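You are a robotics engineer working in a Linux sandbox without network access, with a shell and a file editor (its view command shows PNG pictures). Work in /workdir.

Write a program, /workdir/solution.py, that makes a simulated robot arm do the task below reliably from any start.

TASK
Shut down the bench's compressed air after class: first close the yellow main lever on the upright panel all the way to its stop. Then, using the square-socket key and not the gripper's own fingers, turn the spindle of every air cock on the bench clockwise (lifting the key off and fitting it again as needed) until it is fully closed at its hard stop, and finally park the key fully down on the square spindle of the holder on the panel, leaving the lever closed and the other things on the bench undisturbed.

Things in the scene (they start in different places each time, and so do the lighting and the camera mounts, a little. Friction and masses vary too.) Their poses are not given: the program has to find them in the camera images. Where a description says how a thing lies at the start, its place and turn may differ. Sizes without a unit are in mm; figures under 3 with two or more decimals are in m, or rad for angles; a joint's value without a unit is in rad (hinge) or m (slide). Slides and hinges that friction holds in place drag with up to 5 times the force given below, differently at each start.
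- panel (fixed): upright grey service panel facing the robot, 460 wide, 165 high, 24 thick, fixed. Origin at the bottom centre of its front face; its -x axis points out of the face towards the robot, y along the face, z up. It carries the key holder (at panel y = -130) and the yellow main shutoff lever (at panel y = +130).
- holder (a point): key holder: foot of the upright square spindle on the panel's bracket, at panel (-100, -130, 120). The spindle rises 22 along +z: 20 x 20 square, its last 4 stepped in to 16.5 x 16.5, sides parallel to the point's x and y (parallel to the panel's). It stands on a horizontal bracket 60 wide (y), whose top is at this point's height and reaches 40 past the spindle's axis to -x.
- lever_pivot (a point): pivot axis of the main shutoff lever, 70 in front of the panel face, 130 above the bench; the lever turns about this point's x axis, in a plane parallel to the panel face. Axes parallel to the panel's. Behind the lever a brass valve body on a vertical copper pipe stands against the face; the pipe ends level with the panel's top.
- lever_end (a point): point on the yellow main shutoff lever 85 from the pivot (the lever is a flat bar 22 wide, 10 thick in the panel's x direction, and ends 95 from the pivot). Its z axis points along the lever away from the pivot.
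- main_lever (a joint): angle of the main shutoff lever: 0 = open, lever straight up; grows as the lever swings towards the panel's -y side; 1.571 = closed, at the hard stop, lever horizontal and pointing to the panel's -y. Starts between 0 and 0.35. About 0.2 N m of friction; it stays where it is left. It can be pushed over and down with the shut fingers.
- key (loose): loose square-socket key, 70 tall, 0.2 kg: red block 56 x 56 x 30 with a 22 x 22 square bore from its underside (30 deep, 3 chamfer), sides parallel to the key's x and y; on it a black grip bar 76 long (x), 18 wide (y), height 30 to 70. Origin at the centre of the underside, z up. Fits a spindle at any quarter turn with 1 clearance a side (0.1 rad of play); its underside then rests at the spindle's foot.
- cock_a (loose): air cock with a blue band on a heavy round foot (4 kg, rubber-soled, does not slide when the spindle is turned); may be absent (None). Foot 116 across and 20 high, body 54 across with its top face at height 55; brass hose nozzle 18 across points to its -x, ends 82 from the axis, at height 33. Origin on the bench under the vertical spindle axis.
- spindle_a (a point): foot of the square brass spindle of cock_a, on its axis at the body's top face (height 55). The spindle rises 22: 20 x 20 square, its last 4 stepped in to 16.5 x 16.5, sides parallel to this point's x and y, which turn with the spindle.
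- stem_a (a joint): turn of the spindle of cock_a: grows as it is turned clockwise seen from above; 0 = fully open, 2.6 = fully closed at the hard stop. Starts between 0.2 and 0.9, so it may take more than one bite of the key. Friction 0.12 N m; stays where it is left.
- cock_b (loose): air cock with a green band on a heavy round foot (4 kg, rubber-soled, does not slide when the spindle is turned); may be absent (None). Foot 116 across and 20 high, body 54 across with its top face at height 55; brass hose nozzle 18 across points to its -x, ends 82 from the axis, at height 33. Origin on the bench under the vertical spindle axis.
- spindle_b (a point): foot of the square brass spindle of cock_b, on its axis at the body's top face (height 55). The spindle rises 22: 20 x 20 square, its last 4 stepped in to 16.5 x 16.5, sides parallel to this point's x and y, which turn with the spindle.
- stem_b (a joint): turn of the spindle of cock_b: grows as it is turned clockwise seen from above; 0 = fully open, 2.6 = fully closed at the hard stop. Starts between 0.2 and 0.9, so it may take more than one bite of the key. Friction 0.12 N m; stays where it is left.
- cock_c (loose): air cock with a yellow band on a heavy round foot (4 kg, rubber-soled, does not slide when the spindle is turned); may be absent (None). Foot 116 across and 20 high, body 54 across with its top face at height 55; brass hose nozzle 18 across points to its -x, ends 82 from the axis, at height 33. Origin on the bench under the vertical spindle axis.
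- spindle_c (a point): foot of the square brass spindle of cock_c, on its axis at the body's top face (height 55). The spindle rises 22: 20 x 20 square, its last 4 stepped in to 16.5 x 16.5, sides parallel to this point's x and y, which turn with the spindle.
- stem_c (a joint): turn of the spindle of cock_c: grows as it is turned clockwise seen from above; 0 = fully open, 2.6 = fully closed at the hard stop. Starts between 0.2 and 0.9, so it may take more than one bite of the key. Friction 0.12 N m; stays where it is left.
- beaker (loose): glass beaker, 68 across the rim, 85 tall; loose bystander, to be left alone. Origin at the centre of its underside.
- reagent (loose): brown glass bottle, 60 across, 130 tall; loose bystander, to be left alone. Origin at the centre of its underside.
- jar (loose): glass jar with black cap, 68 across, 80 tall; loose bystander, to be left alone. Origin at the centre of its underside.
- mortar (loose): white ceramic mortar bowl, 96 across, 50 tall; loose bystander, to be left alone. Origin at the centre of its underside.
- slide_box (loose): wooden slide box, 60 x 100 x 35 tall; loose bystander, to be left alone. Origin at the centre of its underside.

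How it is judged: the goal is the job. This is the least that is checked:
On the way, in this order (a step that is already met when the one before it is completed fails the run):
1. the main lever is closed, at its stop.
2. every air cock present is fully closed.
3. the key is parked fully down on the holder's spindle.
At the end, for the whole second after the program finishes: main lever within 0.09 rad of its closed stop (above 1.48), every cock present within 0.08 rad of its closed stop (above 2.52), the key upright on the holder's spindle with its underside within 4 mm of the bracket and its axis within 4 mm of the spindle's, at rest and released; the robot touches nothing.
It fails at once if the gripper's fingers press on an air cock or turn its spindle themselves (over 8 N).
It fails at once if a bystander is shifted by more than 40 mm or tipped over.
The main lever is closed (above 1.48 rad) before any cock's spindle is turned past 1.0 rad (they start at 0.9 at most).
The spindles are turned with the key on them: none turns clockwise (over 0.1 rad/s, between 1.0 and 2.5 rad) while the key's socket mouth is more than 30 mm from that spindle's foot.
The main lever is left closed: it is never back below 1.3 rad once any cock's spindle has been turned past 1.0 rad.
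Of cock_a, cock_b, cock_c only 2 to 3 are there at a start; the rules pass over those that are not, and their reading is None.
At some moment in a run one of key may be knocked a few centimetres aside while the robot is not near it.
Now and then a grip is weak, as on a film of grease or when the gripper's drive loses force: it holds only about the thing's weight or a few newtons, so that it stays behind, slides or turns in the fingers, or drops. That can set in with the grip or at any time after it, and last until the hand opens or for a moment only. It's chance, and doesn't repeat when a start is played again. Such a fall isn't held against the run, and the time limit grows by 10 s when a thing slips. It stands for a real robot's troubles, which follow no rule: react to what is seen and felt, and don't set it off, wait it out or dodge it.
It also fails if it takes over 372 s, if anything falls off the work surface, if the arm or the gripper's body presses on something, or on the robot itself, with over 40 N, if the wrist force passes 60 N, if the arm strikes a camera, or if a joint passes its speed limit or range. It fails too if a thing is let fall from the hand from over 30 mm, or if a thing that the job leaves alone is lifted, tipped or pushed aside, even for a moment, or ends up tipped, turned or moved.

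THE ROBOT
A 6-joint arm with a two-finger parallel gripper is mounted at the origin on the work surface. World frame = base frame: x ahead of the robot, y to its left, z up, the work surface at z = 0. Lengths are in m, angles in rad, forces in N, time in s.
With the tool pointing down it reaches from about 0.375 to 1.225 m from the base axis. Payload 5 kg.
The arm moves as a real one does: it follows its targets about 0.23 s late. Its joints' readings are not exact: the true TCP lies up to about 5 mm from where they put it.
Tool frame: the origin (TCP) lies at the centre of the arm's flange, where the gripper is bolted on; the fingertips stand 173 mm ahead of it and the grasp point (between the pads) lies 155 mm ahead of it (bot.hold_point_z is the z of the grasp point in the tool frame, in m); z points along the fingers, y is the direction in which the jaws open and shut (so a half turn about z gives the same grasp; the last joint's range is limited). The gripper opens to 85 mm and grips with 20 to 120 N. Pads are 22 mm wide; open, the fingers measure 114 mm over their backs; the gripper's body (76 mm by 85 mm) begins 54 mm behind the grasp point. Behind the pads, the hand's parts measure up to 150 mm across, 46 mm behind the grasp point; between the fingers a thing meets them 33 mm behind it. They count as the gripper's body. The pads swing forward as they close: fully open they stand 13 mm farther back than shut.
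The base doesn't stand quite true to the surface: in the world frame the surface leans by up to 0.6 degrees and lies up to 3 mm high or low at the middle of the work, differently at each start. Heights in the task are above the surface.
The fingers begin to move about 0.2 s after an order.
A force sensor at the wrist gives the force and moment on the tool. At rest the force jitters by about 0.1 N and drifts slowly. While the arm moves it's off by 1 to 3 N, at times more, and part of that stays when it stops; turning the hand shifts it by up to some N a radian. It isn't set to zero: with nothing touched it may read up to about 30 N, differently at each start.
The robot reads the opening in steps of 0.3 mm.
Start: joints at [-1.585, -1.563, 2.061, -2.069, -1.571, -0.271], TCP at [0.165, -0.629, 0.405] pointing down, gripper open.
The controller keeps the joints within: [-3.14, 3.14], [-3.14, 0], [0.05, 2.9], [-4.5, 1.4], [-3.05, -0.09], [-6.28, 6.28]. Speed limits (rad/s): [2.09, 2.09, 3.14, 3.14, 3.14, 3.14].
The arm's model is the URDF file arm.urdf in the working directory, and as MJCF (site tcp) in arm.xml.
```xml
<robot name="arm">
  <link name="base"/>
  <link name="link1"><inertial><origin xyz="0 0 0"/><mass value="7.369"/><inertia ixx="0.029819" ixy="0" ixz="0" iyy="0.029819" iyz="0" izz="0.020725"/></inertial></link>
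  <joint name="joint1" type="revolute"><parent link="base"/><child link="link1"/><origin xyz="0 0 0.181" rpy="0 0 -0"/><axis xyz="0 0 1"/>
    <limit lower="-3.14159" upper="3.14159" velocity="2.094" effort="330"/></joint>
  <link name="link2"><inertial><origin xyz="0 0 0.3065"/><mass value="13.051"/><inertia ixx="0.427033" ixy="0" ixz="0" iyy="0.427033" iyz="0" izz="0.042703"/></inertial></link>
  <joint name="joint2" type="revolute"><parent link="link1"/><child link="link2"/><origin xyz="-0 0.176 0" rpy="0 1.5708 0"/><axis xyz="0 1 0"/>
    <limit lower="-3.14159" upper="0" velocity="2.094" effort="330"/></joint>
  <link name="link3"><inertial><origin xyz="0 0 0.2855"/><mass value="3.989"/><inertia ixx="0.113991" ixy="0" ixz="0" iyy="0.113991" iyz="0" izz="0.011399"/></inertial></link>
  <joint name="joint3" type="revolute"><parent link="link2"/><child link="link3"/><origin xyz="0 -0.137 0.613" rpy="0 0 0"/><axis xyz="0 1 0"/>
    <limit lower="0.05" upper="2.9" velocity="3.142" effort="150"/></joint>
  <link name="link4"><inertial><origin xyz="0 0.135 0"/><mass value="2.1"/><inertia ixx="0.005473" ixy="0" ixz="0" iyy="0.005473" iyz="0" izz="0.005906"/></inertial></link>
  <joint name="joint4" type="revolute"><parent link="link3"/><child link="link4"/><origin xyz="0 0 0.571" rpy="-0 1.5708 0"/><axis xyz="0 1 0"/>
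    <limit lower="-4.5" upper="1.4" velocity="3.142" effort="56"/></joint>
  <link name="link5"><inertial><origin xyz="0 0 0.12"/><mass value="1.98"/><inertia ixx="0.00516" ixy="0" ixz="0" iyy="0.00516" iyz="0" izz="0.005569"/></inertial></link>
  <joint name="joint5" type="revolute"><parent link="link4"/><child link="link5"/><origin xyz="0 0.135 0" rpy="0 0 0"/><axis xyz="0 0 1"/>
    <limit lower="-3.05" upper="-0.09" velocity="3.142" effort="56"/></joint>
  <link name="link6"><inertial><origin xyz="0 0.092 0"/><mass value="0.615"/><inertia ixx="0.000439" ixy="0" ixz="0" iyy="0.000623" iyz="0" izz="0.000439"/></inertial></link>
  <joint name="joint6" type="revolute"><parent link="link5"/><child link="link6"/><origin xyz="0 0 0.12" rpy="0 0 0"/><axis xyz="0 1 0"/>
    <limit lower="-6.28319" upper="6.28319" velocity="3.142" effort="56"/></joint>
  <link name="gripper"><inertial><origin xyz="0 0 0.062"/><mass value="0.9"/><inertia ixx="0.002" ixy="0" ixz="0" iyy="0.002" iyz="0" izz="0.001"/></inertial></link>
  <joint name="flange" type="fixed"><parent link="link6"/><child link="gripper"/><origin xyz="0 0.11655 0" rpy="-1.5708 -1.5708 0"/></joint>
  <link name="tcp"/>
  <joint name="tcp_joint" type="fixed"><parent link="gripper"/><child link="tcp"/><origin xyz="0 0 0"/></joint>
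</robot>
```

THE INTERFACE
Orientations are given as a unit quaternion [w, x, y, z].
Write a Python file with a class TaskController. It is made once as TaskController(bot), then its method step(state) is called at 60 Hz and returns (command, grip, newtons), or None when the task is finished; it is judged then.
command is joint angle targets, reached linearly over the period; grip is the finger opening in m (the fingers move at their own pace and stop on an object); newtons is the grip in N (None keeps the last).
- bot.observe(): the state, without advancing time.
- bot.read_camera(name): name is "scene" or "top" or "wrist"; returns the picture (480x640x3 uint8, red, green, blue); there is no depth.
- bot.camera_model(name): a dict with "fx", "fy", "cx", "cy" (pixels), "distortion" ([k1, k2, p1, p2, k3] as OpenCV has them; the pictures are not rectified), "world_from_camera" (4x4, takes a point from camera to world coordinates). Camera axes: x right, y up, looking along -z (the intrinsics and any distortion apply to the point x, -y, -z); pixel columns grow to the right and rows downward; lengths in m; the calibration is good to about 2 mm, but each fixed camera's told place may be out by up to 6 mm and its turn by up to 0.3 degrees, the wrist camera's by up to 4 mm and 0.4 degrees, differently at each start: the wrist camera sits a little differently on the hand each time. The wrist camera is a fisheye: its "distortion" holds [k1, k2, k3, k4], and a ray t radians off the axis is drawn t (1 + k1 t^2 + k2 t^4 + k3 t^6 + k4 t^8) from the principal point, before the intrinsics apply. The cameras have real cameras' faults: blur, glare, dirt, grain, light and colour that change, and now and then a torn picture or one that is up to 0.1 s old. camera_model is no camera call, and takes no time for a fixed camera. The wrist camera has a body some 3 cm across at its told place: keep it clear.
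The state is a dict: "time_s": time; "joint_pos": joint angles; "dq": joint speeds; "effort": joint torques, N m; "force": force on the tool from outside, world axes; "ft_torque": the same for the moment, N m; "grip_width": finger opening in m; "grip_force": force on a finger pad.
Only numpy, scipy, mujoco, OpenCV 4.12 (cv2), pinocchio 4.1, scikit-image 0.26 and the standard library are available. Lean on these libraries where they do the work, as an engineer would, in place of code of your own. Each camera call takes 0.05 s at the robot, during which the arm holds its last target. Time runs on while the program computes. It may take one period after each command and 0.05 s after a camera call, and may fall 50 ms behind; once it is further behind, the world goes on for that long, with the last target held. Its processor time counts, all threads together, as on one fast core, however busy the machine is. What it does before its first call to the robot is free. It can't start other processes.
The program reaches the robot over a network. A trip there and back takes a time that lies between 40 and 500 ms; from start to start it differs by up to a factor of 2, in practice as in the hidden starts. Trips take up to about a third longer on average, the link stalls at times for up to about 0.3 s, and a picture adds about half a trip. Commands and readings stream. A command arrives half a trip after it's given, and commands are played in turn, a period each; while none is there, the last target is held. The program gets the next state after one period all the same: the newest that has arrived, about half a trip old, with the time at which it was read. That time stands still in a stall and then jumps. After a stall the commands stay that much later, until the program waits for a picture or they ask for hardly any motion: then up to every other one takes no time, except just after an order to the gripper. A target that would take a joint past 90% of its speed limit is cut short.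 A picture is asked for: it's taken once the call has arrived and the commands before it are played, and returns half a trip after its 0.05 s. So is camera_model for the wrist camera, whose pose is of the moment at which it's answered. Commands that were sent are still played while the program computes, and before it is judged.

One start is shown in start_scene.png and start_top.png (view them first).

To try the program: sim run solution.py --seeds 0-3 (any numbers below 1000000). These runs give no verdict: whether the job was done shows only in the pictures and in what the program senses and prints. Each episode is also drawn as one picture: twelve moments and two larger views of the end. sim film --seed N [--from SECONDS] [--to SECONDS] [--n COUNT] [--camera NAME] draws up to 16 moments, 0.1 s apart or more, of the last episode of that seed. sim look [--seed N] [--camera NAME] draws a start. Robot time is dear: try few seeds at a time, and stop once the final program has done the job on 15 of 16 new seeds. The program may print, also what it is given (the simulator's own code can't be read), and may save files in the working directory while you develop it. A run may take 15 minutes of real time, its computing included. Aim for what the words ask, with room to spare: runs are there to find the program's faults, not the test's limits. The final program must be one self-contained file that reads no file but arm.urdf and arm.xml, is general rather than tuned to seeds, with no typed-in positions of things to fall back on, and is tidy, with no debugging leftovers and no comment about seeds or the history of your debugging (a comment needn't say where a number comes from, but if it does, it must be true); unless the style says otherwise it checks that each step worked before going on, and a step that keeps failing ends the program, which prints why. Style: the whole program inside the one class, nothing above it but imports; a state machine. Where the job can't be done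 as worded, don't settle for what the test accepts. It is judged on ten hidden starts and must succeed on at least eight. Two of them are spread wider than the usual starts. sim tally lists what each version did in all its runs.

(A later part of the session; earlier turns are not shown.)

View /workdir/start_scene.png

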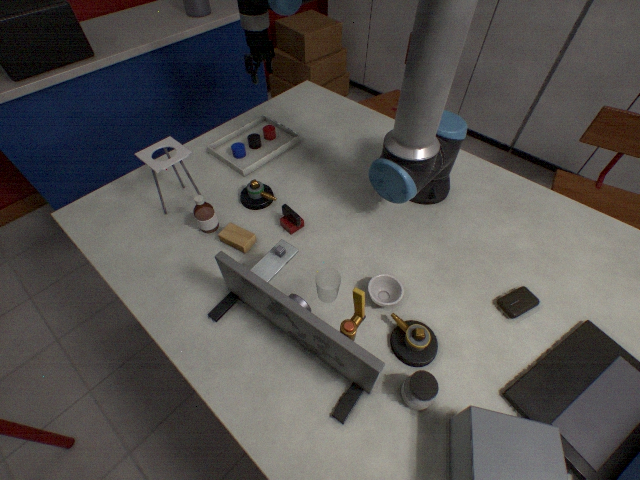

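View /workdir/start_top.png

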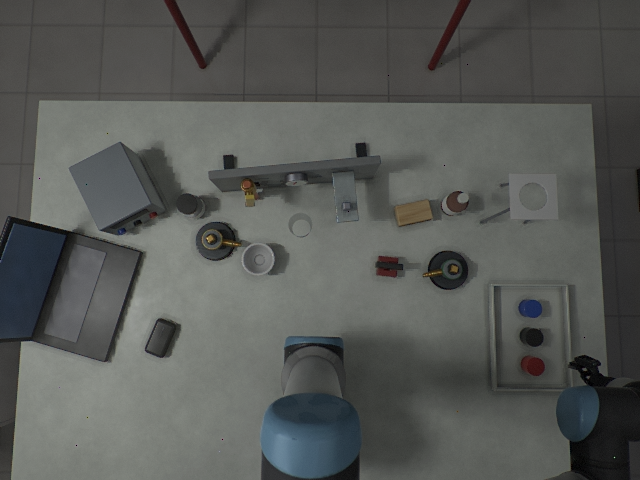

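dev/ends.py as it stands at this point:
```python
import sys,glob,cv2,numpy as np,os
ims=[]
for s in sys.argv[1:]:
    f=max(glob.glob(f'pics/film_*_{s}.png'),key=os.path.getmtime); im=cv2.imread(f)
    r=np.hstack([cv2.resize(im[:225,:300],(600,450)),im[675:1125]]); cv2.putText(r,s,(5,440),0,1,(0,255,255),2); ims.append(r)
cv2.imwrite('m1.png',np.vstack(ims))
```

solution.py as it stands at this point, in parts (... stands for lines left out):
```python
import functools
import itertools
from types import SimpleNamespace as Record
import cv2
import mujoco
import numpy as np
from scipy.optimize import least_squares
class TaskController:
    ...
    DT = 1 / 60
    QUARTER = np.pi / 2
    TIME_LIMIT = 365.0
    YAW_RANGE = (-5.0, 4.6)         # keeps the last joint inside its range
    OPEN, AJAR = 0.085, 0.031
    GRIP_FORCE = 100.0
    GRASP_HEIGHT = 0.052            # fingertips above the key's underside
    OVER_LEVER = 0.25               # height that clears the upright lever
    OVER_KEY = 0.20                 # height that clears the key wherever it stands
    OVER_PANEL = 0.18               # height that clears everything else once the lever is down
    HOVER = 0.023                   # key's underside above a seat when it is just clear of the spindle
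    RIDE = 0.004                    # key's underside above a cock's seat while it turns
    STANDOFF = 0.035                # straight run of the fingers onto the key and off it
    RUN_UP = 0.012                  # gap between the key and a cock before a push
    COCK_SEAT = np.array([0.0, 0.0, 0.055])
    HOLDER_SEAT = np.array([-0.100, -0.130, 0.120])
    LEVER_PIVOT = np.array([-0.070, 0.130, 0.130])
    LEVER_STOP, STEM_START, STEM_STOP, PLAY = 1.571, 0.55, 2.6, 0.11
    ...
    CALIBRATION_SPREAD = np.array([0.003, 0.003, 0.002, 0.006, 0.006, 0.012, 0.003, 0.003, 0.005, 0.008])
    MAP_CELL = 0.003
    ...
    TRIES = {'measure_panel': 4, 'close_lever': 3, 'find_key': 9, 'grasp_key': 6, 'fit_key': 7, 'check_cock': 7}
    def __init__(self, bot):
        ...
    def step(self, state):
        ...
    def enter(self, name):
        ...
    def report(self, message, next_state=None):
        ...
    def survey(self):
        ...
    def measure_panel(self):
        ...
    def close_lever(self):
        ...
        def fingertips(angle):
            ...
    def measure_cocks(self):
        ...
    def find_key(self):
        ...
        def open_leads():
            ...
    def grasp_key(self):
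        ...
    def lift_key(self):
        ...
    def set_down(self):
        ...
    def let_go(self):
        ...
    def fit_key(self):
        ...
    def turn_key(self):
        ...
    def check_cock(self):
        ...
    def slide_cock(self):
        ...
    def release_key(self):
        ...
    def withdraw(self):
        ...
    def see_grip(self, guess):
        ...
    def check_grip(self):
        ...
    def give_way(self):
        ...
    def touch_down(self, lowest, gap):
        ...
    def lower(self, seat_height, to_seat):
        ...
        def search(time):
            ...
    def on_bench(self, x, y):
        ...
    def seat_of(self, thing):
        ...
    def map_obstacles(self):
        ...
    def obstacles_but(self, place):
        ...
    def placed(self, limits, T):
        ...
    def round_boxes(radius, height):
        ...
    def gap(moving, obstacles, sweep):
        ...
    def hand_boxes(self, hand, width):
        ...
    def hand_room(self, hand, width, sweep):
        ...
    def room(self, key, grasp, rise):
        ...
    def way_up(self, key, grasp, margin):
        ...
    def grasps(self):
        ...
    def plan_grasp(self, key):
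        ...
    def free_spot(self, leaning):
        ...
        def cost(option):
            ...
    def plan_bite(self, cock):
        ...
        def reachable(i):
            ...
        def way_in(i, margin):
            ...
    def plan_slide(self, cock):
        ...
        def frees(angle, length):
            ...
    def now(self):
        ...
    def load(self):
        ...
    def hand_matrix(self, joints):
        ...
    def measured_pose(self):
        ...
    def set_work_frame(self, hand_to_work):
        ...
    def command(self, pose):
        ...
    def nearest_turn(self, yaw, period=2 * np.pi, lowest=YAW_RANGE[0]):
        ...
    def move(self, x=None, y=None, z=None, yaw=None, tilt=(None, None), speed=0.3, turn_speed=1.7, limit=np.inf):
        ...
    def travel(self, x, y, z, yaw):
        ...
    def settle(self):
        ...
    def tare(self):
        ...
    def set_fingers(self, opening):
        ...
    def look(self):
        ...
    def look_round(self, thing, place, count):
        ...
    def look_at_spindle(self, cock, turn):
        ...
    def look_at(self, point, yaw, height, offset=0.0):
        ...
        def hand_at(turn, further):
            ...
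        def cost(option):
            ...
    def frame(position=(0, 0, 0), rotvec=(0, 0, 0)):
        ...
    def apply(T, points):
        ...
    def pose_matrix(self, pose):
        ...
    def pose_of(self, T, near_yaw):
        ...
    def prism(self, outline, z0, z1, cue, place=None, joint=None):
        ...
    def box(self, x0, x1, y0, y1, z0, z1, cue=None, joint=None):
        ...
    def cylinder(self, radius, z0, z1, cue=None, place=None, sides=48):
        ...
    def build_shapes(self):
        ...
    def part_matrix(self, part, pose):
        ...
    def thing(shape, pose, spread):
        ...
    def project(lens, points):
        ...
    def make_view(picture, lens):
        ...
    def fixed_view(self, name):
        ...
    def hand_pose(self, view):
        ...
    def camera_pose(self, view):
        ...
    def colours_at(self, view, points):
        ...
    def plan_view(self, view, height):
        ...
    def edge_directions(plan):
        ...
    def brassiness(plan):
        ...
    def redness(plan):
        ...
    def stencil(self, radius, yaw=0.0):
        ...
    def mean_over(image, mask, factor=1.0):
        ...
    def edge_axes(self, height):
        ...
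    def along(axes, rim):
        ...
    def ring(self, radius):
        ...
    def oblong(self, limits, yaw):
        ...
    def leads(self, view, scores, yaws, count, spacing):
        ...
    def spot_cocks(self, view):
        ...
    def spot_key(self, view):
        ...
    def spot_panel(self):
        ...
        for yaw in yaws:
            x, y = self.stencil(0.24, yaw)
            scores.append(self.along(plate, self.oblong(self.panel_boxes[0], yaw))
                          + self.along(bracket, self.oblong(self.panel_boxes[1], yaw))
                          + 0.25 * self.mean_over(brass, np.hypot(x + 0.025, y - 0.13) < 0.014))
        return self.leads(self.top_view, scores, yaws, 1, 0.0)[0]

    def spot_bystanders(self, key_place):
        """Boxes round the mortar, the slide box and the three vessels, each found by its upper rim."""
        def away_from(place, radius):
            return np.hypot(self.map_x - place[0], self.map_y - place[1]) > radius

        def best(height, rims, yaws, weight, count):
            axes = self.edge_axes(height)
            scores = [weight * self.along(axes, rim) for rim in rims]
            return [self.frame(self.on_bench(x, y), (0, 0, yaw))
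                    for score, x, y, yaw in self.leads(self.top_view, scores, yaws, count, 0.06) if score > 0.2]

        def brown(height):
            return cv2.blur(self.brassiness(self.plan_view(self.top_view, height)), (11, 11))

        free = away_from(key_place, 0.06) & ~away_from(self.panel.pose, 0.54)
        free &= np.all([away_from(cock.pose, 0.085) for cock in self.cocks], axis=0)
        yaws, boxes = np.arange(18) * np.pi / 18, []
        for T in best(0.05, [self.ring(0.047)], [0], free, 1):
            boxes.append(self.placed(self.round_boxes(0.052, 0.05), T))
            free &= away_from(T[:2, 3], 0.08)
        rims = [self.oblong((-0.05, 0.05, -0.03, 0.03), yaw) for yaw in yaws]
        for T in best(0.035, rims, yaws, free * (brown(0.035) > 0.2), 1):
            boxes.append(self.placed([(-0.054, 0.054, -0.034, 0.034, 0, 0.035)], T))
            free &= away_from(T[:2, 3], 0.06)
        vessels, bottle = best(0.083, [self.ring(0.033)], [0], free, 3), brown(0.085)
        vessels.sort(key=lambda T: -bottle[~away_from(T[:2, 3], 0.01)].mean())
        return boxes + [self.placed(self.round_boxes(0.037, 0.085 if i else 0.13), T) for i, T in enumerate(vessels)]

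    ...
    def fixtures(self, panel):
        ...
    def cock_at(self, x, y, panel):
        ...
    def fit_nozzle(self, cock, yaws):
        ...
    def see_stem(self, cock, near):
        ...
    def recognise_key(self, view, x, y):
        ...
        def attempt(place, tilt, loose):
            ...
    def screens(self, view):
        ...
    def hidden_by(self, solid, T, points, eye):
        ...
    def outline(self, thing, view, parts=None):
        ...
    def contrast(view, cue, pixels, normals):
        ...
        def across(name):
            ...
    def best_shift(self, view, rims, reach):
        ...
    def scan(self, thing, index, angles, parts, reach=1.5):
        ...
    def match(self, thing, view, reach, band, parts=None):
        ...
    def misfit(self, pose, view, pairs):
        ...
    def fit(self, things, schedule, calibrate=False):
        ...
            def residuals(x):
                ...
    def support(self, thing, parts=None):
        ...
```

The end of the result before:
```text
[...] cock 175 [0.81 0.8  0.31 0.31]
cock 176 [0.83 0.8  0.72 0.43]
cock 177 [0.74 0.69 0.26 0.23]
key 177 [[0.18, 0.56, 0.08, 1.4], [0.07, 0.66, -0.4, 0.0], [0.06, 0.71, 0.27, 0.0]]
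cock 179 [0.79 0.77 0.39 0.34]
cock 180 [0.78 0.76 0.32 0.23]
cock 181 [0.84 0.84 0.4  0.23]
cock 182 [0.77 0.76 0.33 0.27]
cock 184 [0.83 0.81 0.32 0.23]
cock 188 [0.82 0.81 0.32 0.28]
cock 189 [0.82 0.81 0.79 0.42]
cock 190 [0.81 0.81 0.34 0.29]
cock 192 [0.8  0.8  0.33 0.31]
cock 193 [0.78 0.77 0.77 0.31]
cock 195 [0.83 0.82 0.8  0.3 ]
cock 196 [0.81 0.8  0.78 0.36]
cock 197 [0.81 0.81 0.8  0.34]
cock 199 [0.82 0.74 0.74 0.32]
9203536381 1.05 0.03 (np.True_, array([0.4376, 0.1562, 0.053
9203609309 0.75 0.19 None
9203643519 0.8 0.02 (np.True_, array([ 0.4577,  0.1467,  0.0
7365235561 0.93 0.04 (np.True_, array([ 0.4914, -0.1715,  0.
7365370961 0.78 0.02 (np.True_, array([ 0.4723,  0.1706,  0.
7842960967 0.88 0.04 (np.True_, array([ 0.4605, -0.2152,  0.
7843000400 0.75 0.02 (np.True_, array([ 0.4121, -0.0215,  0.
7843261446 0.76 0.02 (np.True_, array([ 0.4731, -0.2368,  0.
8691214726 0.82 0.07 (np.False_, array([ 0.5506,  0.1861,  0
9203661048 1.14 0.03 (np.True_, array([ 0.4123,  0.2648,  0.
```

```bash
cd /workdir && sed -n '48,150p;548,625p' solution.py; grep -n "def spot_bystanders" -A42 solution.py; python - <<'E'
import ast,re
s=open('solution.py').read(); t=ast.parse(s)
print([type(n).__name__ for n in t.body])
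for n in ast.walk(t):
    if isinstance(n,ast.FunctionDef) and len(re.findall(r'\b'+n.name+r'\b',s))<2: print('unused',n.name)
for a in set(re.findall(r'self\.(\w+)',s))|set(re.findall(r'^    ([A-Z_]+)',s,re.M)):
    if len(re.findall(r'\b'+a+r'\b',s))<2: print('once',a)
E
```

```text
        self.model = mujoco.MjModel.from_xml_path('arm.xml')
        self.data = mujoco.MjData(self.model)
        self.flange_to_hand = self.frame((0, 0, 0.173), (np.pi, 0, 0))
        self.build_shapes()
        self.map_x, self.map_y = np.meshgrid(np.arange(0.2, 0.95, self.MAP_CELL),
                                             np.arange(-0.6, 0.6, self.MAP_CELL), indexing='ij')
        self.calibration = np.zeros(10)
        self.reading = bot.observe()
        self.wrench = self.zero = np.r_[self.reading['force'], self.reading['ft_torque']]
        self.joints, self.opening = np.array(self.reading['joint_pos']), self.OPEN
        hand = self.hand_matrix(self.joints)
        self.hand_to_work = np.eye(4)
        self.pose = self.pose_of(hand, self.joints[0] - self.joints[5])
        self.wrist_lens = bot.camera_model('wrist')
        self.told_mount = np.linalg.inv(hand) @ self.wrist_lens['world_from_camera']

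        self.top_view, self.wrist_views = None, []
        self.cock_leads, self.key_leads, self.searched = [], [], []
        self.panel, self.holder, self.key, self.cocks = None, None, None, []
        self.bench_plane, self.obstacles, self.bystanders = None, None, []
        self.grasp, self.target, self.bite, self.slide = None, None, None, None
        self.tries = {}
        self.state, self.task = 'survey', self.survey()

    # ------------------------------------------------------------------ state machine

    def step(self, state):
        self.reading = state
        self.wrench = self.wrench + 0.3 * (np.r_[state['force'], state['ft_torque']] - self.wrench)
        if self.grasp:
            gap = state['grip_width'] - self.grasp.width
            self.grasp.weak |= state['grip_force'] < self.GRIP_FORCE / 4 or gap > 0.003
            if gap < -0.009:
                self.enter(self.report('the key has left the fingers', 'let_go'))
        if self.now > self.TIME_LIMIT:
            self.enter(self.report('giving up: out of time'))
        while self.state is not None:
            try:
                next(self.task)
                return self.joints, self.opening, self.GRIP_FORCE
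            except StopIteration as finished:
                self.enter(finished.value)
        return None

    def enter(self, name):
        self.tries[name] = self.tries.get(name, 0) + 1
        if self.tries[name] > self.TRIES.get(name, np.inf):
            name = self.report(f'giving up: {name} keeps failing')
        self.state, self.task = name, name and getattr(self, name)()

    def report(self, message, next_state=None):
        print(f'[{self.now:5.1f} s] {self.state}: {message}')
        return next_state

    # ------------------------------------------------------------------ states

    def survey(self):
        """Get rough places of the cocks and the key from the top camera."""
        self.top_view = self.fixed_view('top')
        self.cock_leads = self.spot_cocks(self.top_view)
        self.key_leads = self.spot_key(self.top_view)
        yield from self.move(z=self.OVER_LEVER)
        return 'measure_panel'

    def measure_panel(self):
        """Fit the panel and the lever in wrist pictures; the cocks in sight help to calibrate."""
        _, x, y, yaw = self.spot_panel()
        panel = self.thing(self.panel_shape[:-1], [x, y, 0, yaw, 0, 0, 0], [0.03, 0.03, 0.005, 0.05, 0.005, 0.005, 0.3])
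        for spot, turn in (((-0.10, -0.13, 0), 2.6), ((-0.13, 0.0, 0), 1.3), ((-0.14, 0.10, 0), 0.0)):
            x, y, _ = self.apply(self.pose_matrix(panel.guess), np.array(spot))
            yield from self.travel(x, y, self.OVER_LEVER, self.nearest_turn(yaw + turn))
            panel.views.append((yield from self.look()))
        self.fit([panel], [(36, 5), (9, 4)])
        cocks = [self.cock_at(*lead[1:3], panel) for lead in self.cock_leads if lead[0] > 0.6]
        for cock in cocks:
            cock.views = panel.views
            self.fit([cock], [(18, 4)])
        self.fit([panel, *cocks], [(9, 4), (4.5, 3), (0, 3), (0, 2)], calibrate=True)
        if self.support(panel) < 0.5:
            self.calibration[:] = 0
            self.set_work_frame(self.hand_to_work)
            return self.report('no panel here', 'measure_panel')
        panel.shape = self.panel_shape
        self.scan(panel, 6, np.arange(-0.05, 1.65, 0.05), self.panel_shape[-1:])
        self.fit([panel], [(0, 3), (0, 2)])
        self.panel = panel
        return self.report(f'lever at {panel.pose[6]:.2f} rad', 'close_lever')

    def close_lever(self):
        """Push the lever round its arc with the shut fingertips until the stop is felt, then look at it."""
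        panel, radius, half_bar, half_pad = self.panel, 0.075, 0.011, 0.011
        T = self.pose_matrix(panel.pose)

        def fingertips(angle):
            c, s = np.cos(angle), np.sin(angle)
            edge = np.array([0, half_bar * c - radius * s, half_bar * s + radius * c])
            return self.apply(T, self.LEVER_PIVOT + edge + (0, half_pad, 0))

        self.opening = 0.0
        angle = min(panel.pose[6], self.LEVER_STOP) - 0.25
        x, y, z = fingertips(angle)
        yield from self.travel(x, y, self.OVER_LEVER, self.nearest_turn(panel.pose[3] + self.QUARTER))
        yield from self.tare()
        return self.apply(self.pose_matrix(thing.pose), self.HOLDER_SEAT if thing is self.holder else self.COCK_SEAT)

    def map_obstacles(self):
        """Lay a nearly level plane through the feet of what was measured, and put boxes round all of it."""
        feet = np.array([thing.pose[:3] for thing in (self.holder, *self.cocks)])
        rows = np.r_[np.c_[feet[:, :2], np.ones(len(feet))], 0.15 * np.eye(3)[:2]]
        self.bench_plane = slope_x, slope_y, height = np.linalg.lstsq(rows, np.r_[feet[:, 2], 0, 0])[0]
        self.obstacles = Record(
            bench=self.placed([(-2, 2, -2, 2, -1, 0)], self.frame((0, 0, height), (slope_y, -slope_x, 0))),
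            others=[self.placed(self.panel_boxes, self.pose_matrix(self.panel.pose)), *self.bystanders],
            cocks=[self.placed(self.cock_boxes, self.pose_matrix(cock.pose)) for cock in self.cocks])

    def obstacles_but(self, place):
        """All that stands on the bench, except a cock at this place."""
        return self.obstacles.others + [boxes for boxes, cock in zip(self.obstacles.cocks, self.cocks)
                                        if np.hypot(*(cock.pose[:2] - place)) > 0.06]

    def placed(self, limits, T):
        """Boxes given as rows (x0, x1, y0, y1, z0, z1) in frame T, as centres, half sizes and axes."""
        limits = np.reshape(limits, (-1, 3, 2))
        return self.apply(T, limits.mean(2)), np.diff(limits)[..., 0] / 2, T[:3, :3]

    @staticmethod
    def round_boxes(radius, height):
        return [(-x, x, -y, y, 0.0, height) for x, y in radius * np.array([(1, 0.52), (0.52, 1), (0.8, 0.8)])]

    @staticmethod
    def gap(moving, obstacles, sweep):
        """Lower bound, by separating axes, on the gap between obstacles and boxes moved along a sweep."""
        centres, halves, axes = moving
        gaps = []
        for fixed_centres, fixed_halves, fixed_axes in obstacles:
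            lines = np.hstack([axes, fixed_axes])
            apart = np.abs((centres[:, None] + sweep / 2 - fixed_centres) @ lines) - np.abs(sweep @ lines) / 2
            extent = (halves @ np.abs(axes.T @ lines))[:, None] + fixed_halves @ np.abs(fixed_axes.T @ lines)
            gaps.append((apart - extent).max(2).min())
        return min(gaps)

    def hand_boxes(self, hand, width):
        """Boxes round the fingertips, fingers, links, knuckles, body, wrist and camera."""
        half, back = width / 2, 0.013 * (width / self.OPEN) ** 2
        rows = [(0.011, half + 0.01, back, 0.06), (0.011, half + 0.0145, back + 0.016, 0.06),
                (0.02, half + 0.024, back + 0.038, 0.1), (0.02, half + 0.033, back + 0.043, 0.1),
                (0.015, max(0.068, half + 0.033), 0.068, 0.13), (0.038, 0.043, 0.072, 0.173), (0.05, 0.05, 0.173, 0.35)]
        camera = np.repeat(self.told_mount[:3, 3], 2) + (-0.02, 0.02) * 3
        return self.placed([(-x, x, -y, y, z0, z1) for x, y, z0, z1 in rows] + [camera], hand)

    def hand_room(self, hand, width, sweep):
        obstacles = [self.obstacles.bench, *self.obstacles.others, *self.obstacles.cocks]
        return self.gap(self.hand_boxes(hand, width), obstacles, sweep)

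    def room(self, key, grasp, rise):
        """Gap round the held key and the hand as they rise; a cock that the key stands on does not count."""
        sweep = np.array([0, 0, rise])
        return min(self.gap(self.placed(self.key_boxes, key), self.obstacles_but(key[:2, 3]), sweep),
                   self.hand_room(key @ np.linalg.inv(grasp.key), grasp.width, sweep))

    def way_up(self, key, grasp, margin):
        """The shortest sideways step after which the held key can go straight up, if there is one."""
        if self.room(key, grasp, 0.2) > margin:
            return np.zeros(2)
        directions = [np.array([np.cos(a), np.sin(a), 0]) for a in np.arange(12) * np.pi / 6]
        least = min(self.room(key, grasp, 0.0), margin) - 0.001
        for length in (0.008, 0.012, 0.017, 0.022) + (() if grasp.plain else (0.03, 0.04, 0.05, 0.06, 0.075)):
            directions = [d for d in directions if self.room(self.frame(length * d) @ key, grasp, 0.0) > least]
            rooms = [self.room(self.frame(length * d) @ key, grasp, 0.2) for d in directions]
            if max(rooms, default=0) > margin:
                return length * directions[np.argmax(rooms)][:2]
        return None

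    def grasps(self):
        """Ways to take the key as (cost, hand in the key's frame, width): the plain one, then awkward ones."""
        yield 0.0, self.frame((0, 0, self.GRASP_HEIGHT)), 0.018
        for lean in np.radians(np.arange(0, 91, 15)):
            along = self.frame(rotvec=(0, -lean, 0)) @ self.frame((0, 0, -0.009))
            for shift in (-0.027, -0.014, 0.0, 0.014, 0.027):
                hand = self.frame((shift, 0, 0.058 - lean / 250)) @ along
                if self.apply(np.linalg.inv(hand), self.key_corners[8:])[:, 2].max() < 0.046:     # short of the palm
1142:    def spot_bystanders(self, key_place):
1143-        """Boxes round the mortar, the slide box and the three vessels, each found by its upper rim."""
1144-        def away_from(place, radius):
1145-            return np.hypot(self.map_x - place[0], self.map_y - place[1]) > radius
1146-
1147-        def best(height, rims, yaws, weight, count):
1148-            axes = self.edge_axes(height)
1149-            scores = [weight * self.along(axes, rim) for rim in rims]
1150-            return [self.frame(self.on_bench(x, y), (0, 0, yaw))
1151-                    for score, x, y, yaw in self.leads(self.top_view, scores, yaws, count, 0.06) if score > 0.2]
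1152-
1153-        def brown(height):
1154-            return cv2.blur(self.brassiness(self.plan_view(self.top_view, height)), (11, 11))
1155-
1156-        free = away_from(key_place, 0.06) & ~away_from(self.panel.pose, 0.54)
1157-        free &= np.all([away_from(cock.pose, 0.085) for cock in self.cocks], axis=0)
1158-        yaws, boxes = np.arange(18) * np.pi / 18, []
1159-        for T in best(0.05, [self.ring(0.047)], [0], free, 1):
1160-            boxes.append(self.placed(self.round_boxes(0.052, 0.05), T))
1161-            free &= away_from(T[:2, 3], 0.08)
1162-        rims = [self.oblong((-0.05, 0.05, -0.03, 0.03), yaw) for yaw in yaws]
1163-        for T in best(0.035, rims, yaws, free * (brown(0.035) > 0.2), 1):
1164-            boxes.append(self.placed([(-0.054, 0.054, -0.034, 0.034, 0, 0.035)], T))
1165-            free &= away_from(T[:2, 3], 0.06)
1166-        vessels, bottle = best(0.083, [self.ring(0.033)], [0], free, 3), brown(0.085)
1167-        vessels.sort(key=lambda T: -bottle[~away_from(T[:2, 3], 0.01)].mean())
1168-        return boxes + [self.placed(self.round_boxes(0.037, 0.085 if i else 0.13), T) for i, T in enumerate(vessels)]
1169-
1170-    # ------------------------------------------------------------------ recognising things in wrist views
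1171-
1172-    def fixtures(self, panel):
1173-        """The panel's parts as solids that can hide things."""
1174-        return [(part, self.part_matrix(part, panel.pose)) for part in self.panel_shape]
1175-
1176-    def cock_at(self, x, y, panel):
1177-        """The round parts of a cock, which need no yaw, and the record of the work on it."""
1178-        cock = self.thing(self.cock_shape[:3], [x, y, panel.pose[2], 0, 0, 0, 0],
1179-                          [0.02, 0.02, 0.005, 0, 0.004, 0.004, 0])
1180-        cock.others, cock.stem, cock.drag, cock.last_stop, cock.slides = self.fixtures(panel), 0.0, None, np.inf, 0
1181-        cock.checked = cock.stopped = cock.closed = cock.blocked = False
1182-        return cock
1183-
1184-    def fit_nozzle(self, cock, yaws):
['Import', 'Import', 'ImportFrom', 'Import', 'Import', 'Import', 'ImportFrom', 'ClassDef']
unused __init__
once E
```

```bash
cd /workdir && sim run solution.py --seeds 3000-3003 2>&1 | cut -c1-200; sim tally | tail -1; python dev/ends.py 3000 3001 3002 3003
```

View /workdir/m1.png

```text
seed 3000: ran (225.0 s, 7.95 s of it while the program computed)
  peaks (forces smoothed over 0.04 s; joint_speed as a share of its limit): {'wrist_N': 34.88, 'joint_speed': 0.66}
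  printed:
    [ 14.8 s] measure_panel: lever at 0.31 rad
    [ 36.4 s] close_lever: stop felt at 1.65 rad, lever seen at 1.56 rad
    [ 71.0 s] measure_cocks: stems at 0.42, 0.24, 0.45 rad
    [ 89.8 s] lift_key: weak grip: taking the key afresh
    [135.8 s] turn_key: turned to 2.65 rad, stop felt
    [140.4 s] check_cock: stem seen at 2.61 rad, closed
    [164.9 s] turn_key: turned to 2.66 rad, stop felt
    [169.5 s] check_cock: stem seen at 2.62 rad, closed
    [194.6 s] turn_key: turned to 2.69 rad, stop felt
    [201.9 s] check_cock: stem seen at 2.59 rad, closed
    [223.5 s] release_key: done: lever closed, 3 cocks closed, key parked
seed 3001: ran (254.56 s, 9.71 s of it while the program computed)
  peaks (forces smoothed over 0.04 s; joint_speed as a share of its limit): {'wrist_N': 22.54, 'joint_speed': 0.65}
  printed:
    [ 15.3 s] measure_panel: lever at 0.30 rad
    [ 35.5 s] close_lever: stop felt at 1.63 rad, lever seen at 1.55 rad
    [ 69.0 s] measure_cocks: stems at 0.83, 0.35, 0.33 rad
    [ 93.2 s] lift_key: weak grip: taking the key afresh
    [116.0 s] lift_key: awkward grasp: standing the key on a free spot first
    [170.2 s] turn_key: turned to 2.69 rad, stop felt
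    [174.3 s] check_cock: stem seen at 2.61 rad, closed
    [198.4 s] turn_key: turned to 2.68 rad, stop felt
    [202.6 s] check_cock: stem seen at 2.60 rad, closed
    [227.2 s] turn_key: turned to 2.71 rad, stop felt
    [231.3 s] check_cock: stem seen at 2.63 rad, closed
    [253.2 s] release_key: done: lever closed, 3 cocks closed, key parked
seed 3002: ran (177.29 s, 6.49 s of it while the program computed)
  peaks (forces smoothed over 0.04 s; joint_speed as a share of its limit): {'wrist_N': 28.61, 'joint_speed': 0.67}
  printed:
    [ 14.6 s] measure_panel: lever at 0.33 rad
    [ 32.9 s] close_lever: stop felt at 1.59 rad, lever seen at 1.54 rad
    [ 57.9 s] measure_cocks: stems at 0.52, 0.54 rad
    [ 76.6 s] lift_key: weak grip: taking the key afresh
    [121.4 s] turn_key: turned to 2.69 rad, stop felt
    [125.7 s] check_cock: stem seen at 2.63 rad, closed
    [150.6 s] turn_key: turned to 2.64 rad, stop felt
    [154.9 s] check_cock: stem seen at 2.59 rad, closed
    [175.9 s] release_key: done: lever closed, 2 cocks closed, key parked
seed 3003: ran (211.83 s, 9.67 s of it while the program computed)
  peaks (forces smoothed over 0.04 s; joint_speed as a share of its limit): {'wrist_N': 20.35, 'joint_speed': 0.67}
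  printed:
    [ 14.9 s] measure_panel: lever at 0.32 rad
    [ 33.7 s] close_lever: stop felt at 1.58 rad, lever seen at 1.54 rad
    [ 64.1 s] measure_cocks: stems at 0.38, 0.76, 0.68 rad
    [ 83.7 s] lift_key: weak grip: taking the key afresh
    [128.7 s] turn_key: turned to 2.69 rad, stop felt
    [133.1 s] check_cock: stem seen at 2.59 rad, closed
    [156.6 s] turn_key: turned to 2.68 rad, stop felt
    [160.9 s] check_cock: stem seen at 2.61 rad, closed
    [184.5 s] turn_key: turned to 2.64 rad, stop felt
    [189.0 s] check_cock: stem seen at 2.60 rad, closed
    [210.4 s] release_key: done: lever closed, 3 cocks closed, key parked
seed 3000 drawn, picture: /workdir/pics/film_57_3000.png
seed 3001 drawn, picture: /workdir/pics/film_57_3001.png
seed 3002 drawn, picture: /workdir/pics/film_57_3002.png
seed 3003 drawn, picture: /workdir/pics/film_57_3003.png
4 run
version 13, solution.py as it stands: 4 runs, on seeds 3000-3003; peak wrist force 35 N, highest fall 0 mm, largest shift of a thing to be left alone 0 mm
```

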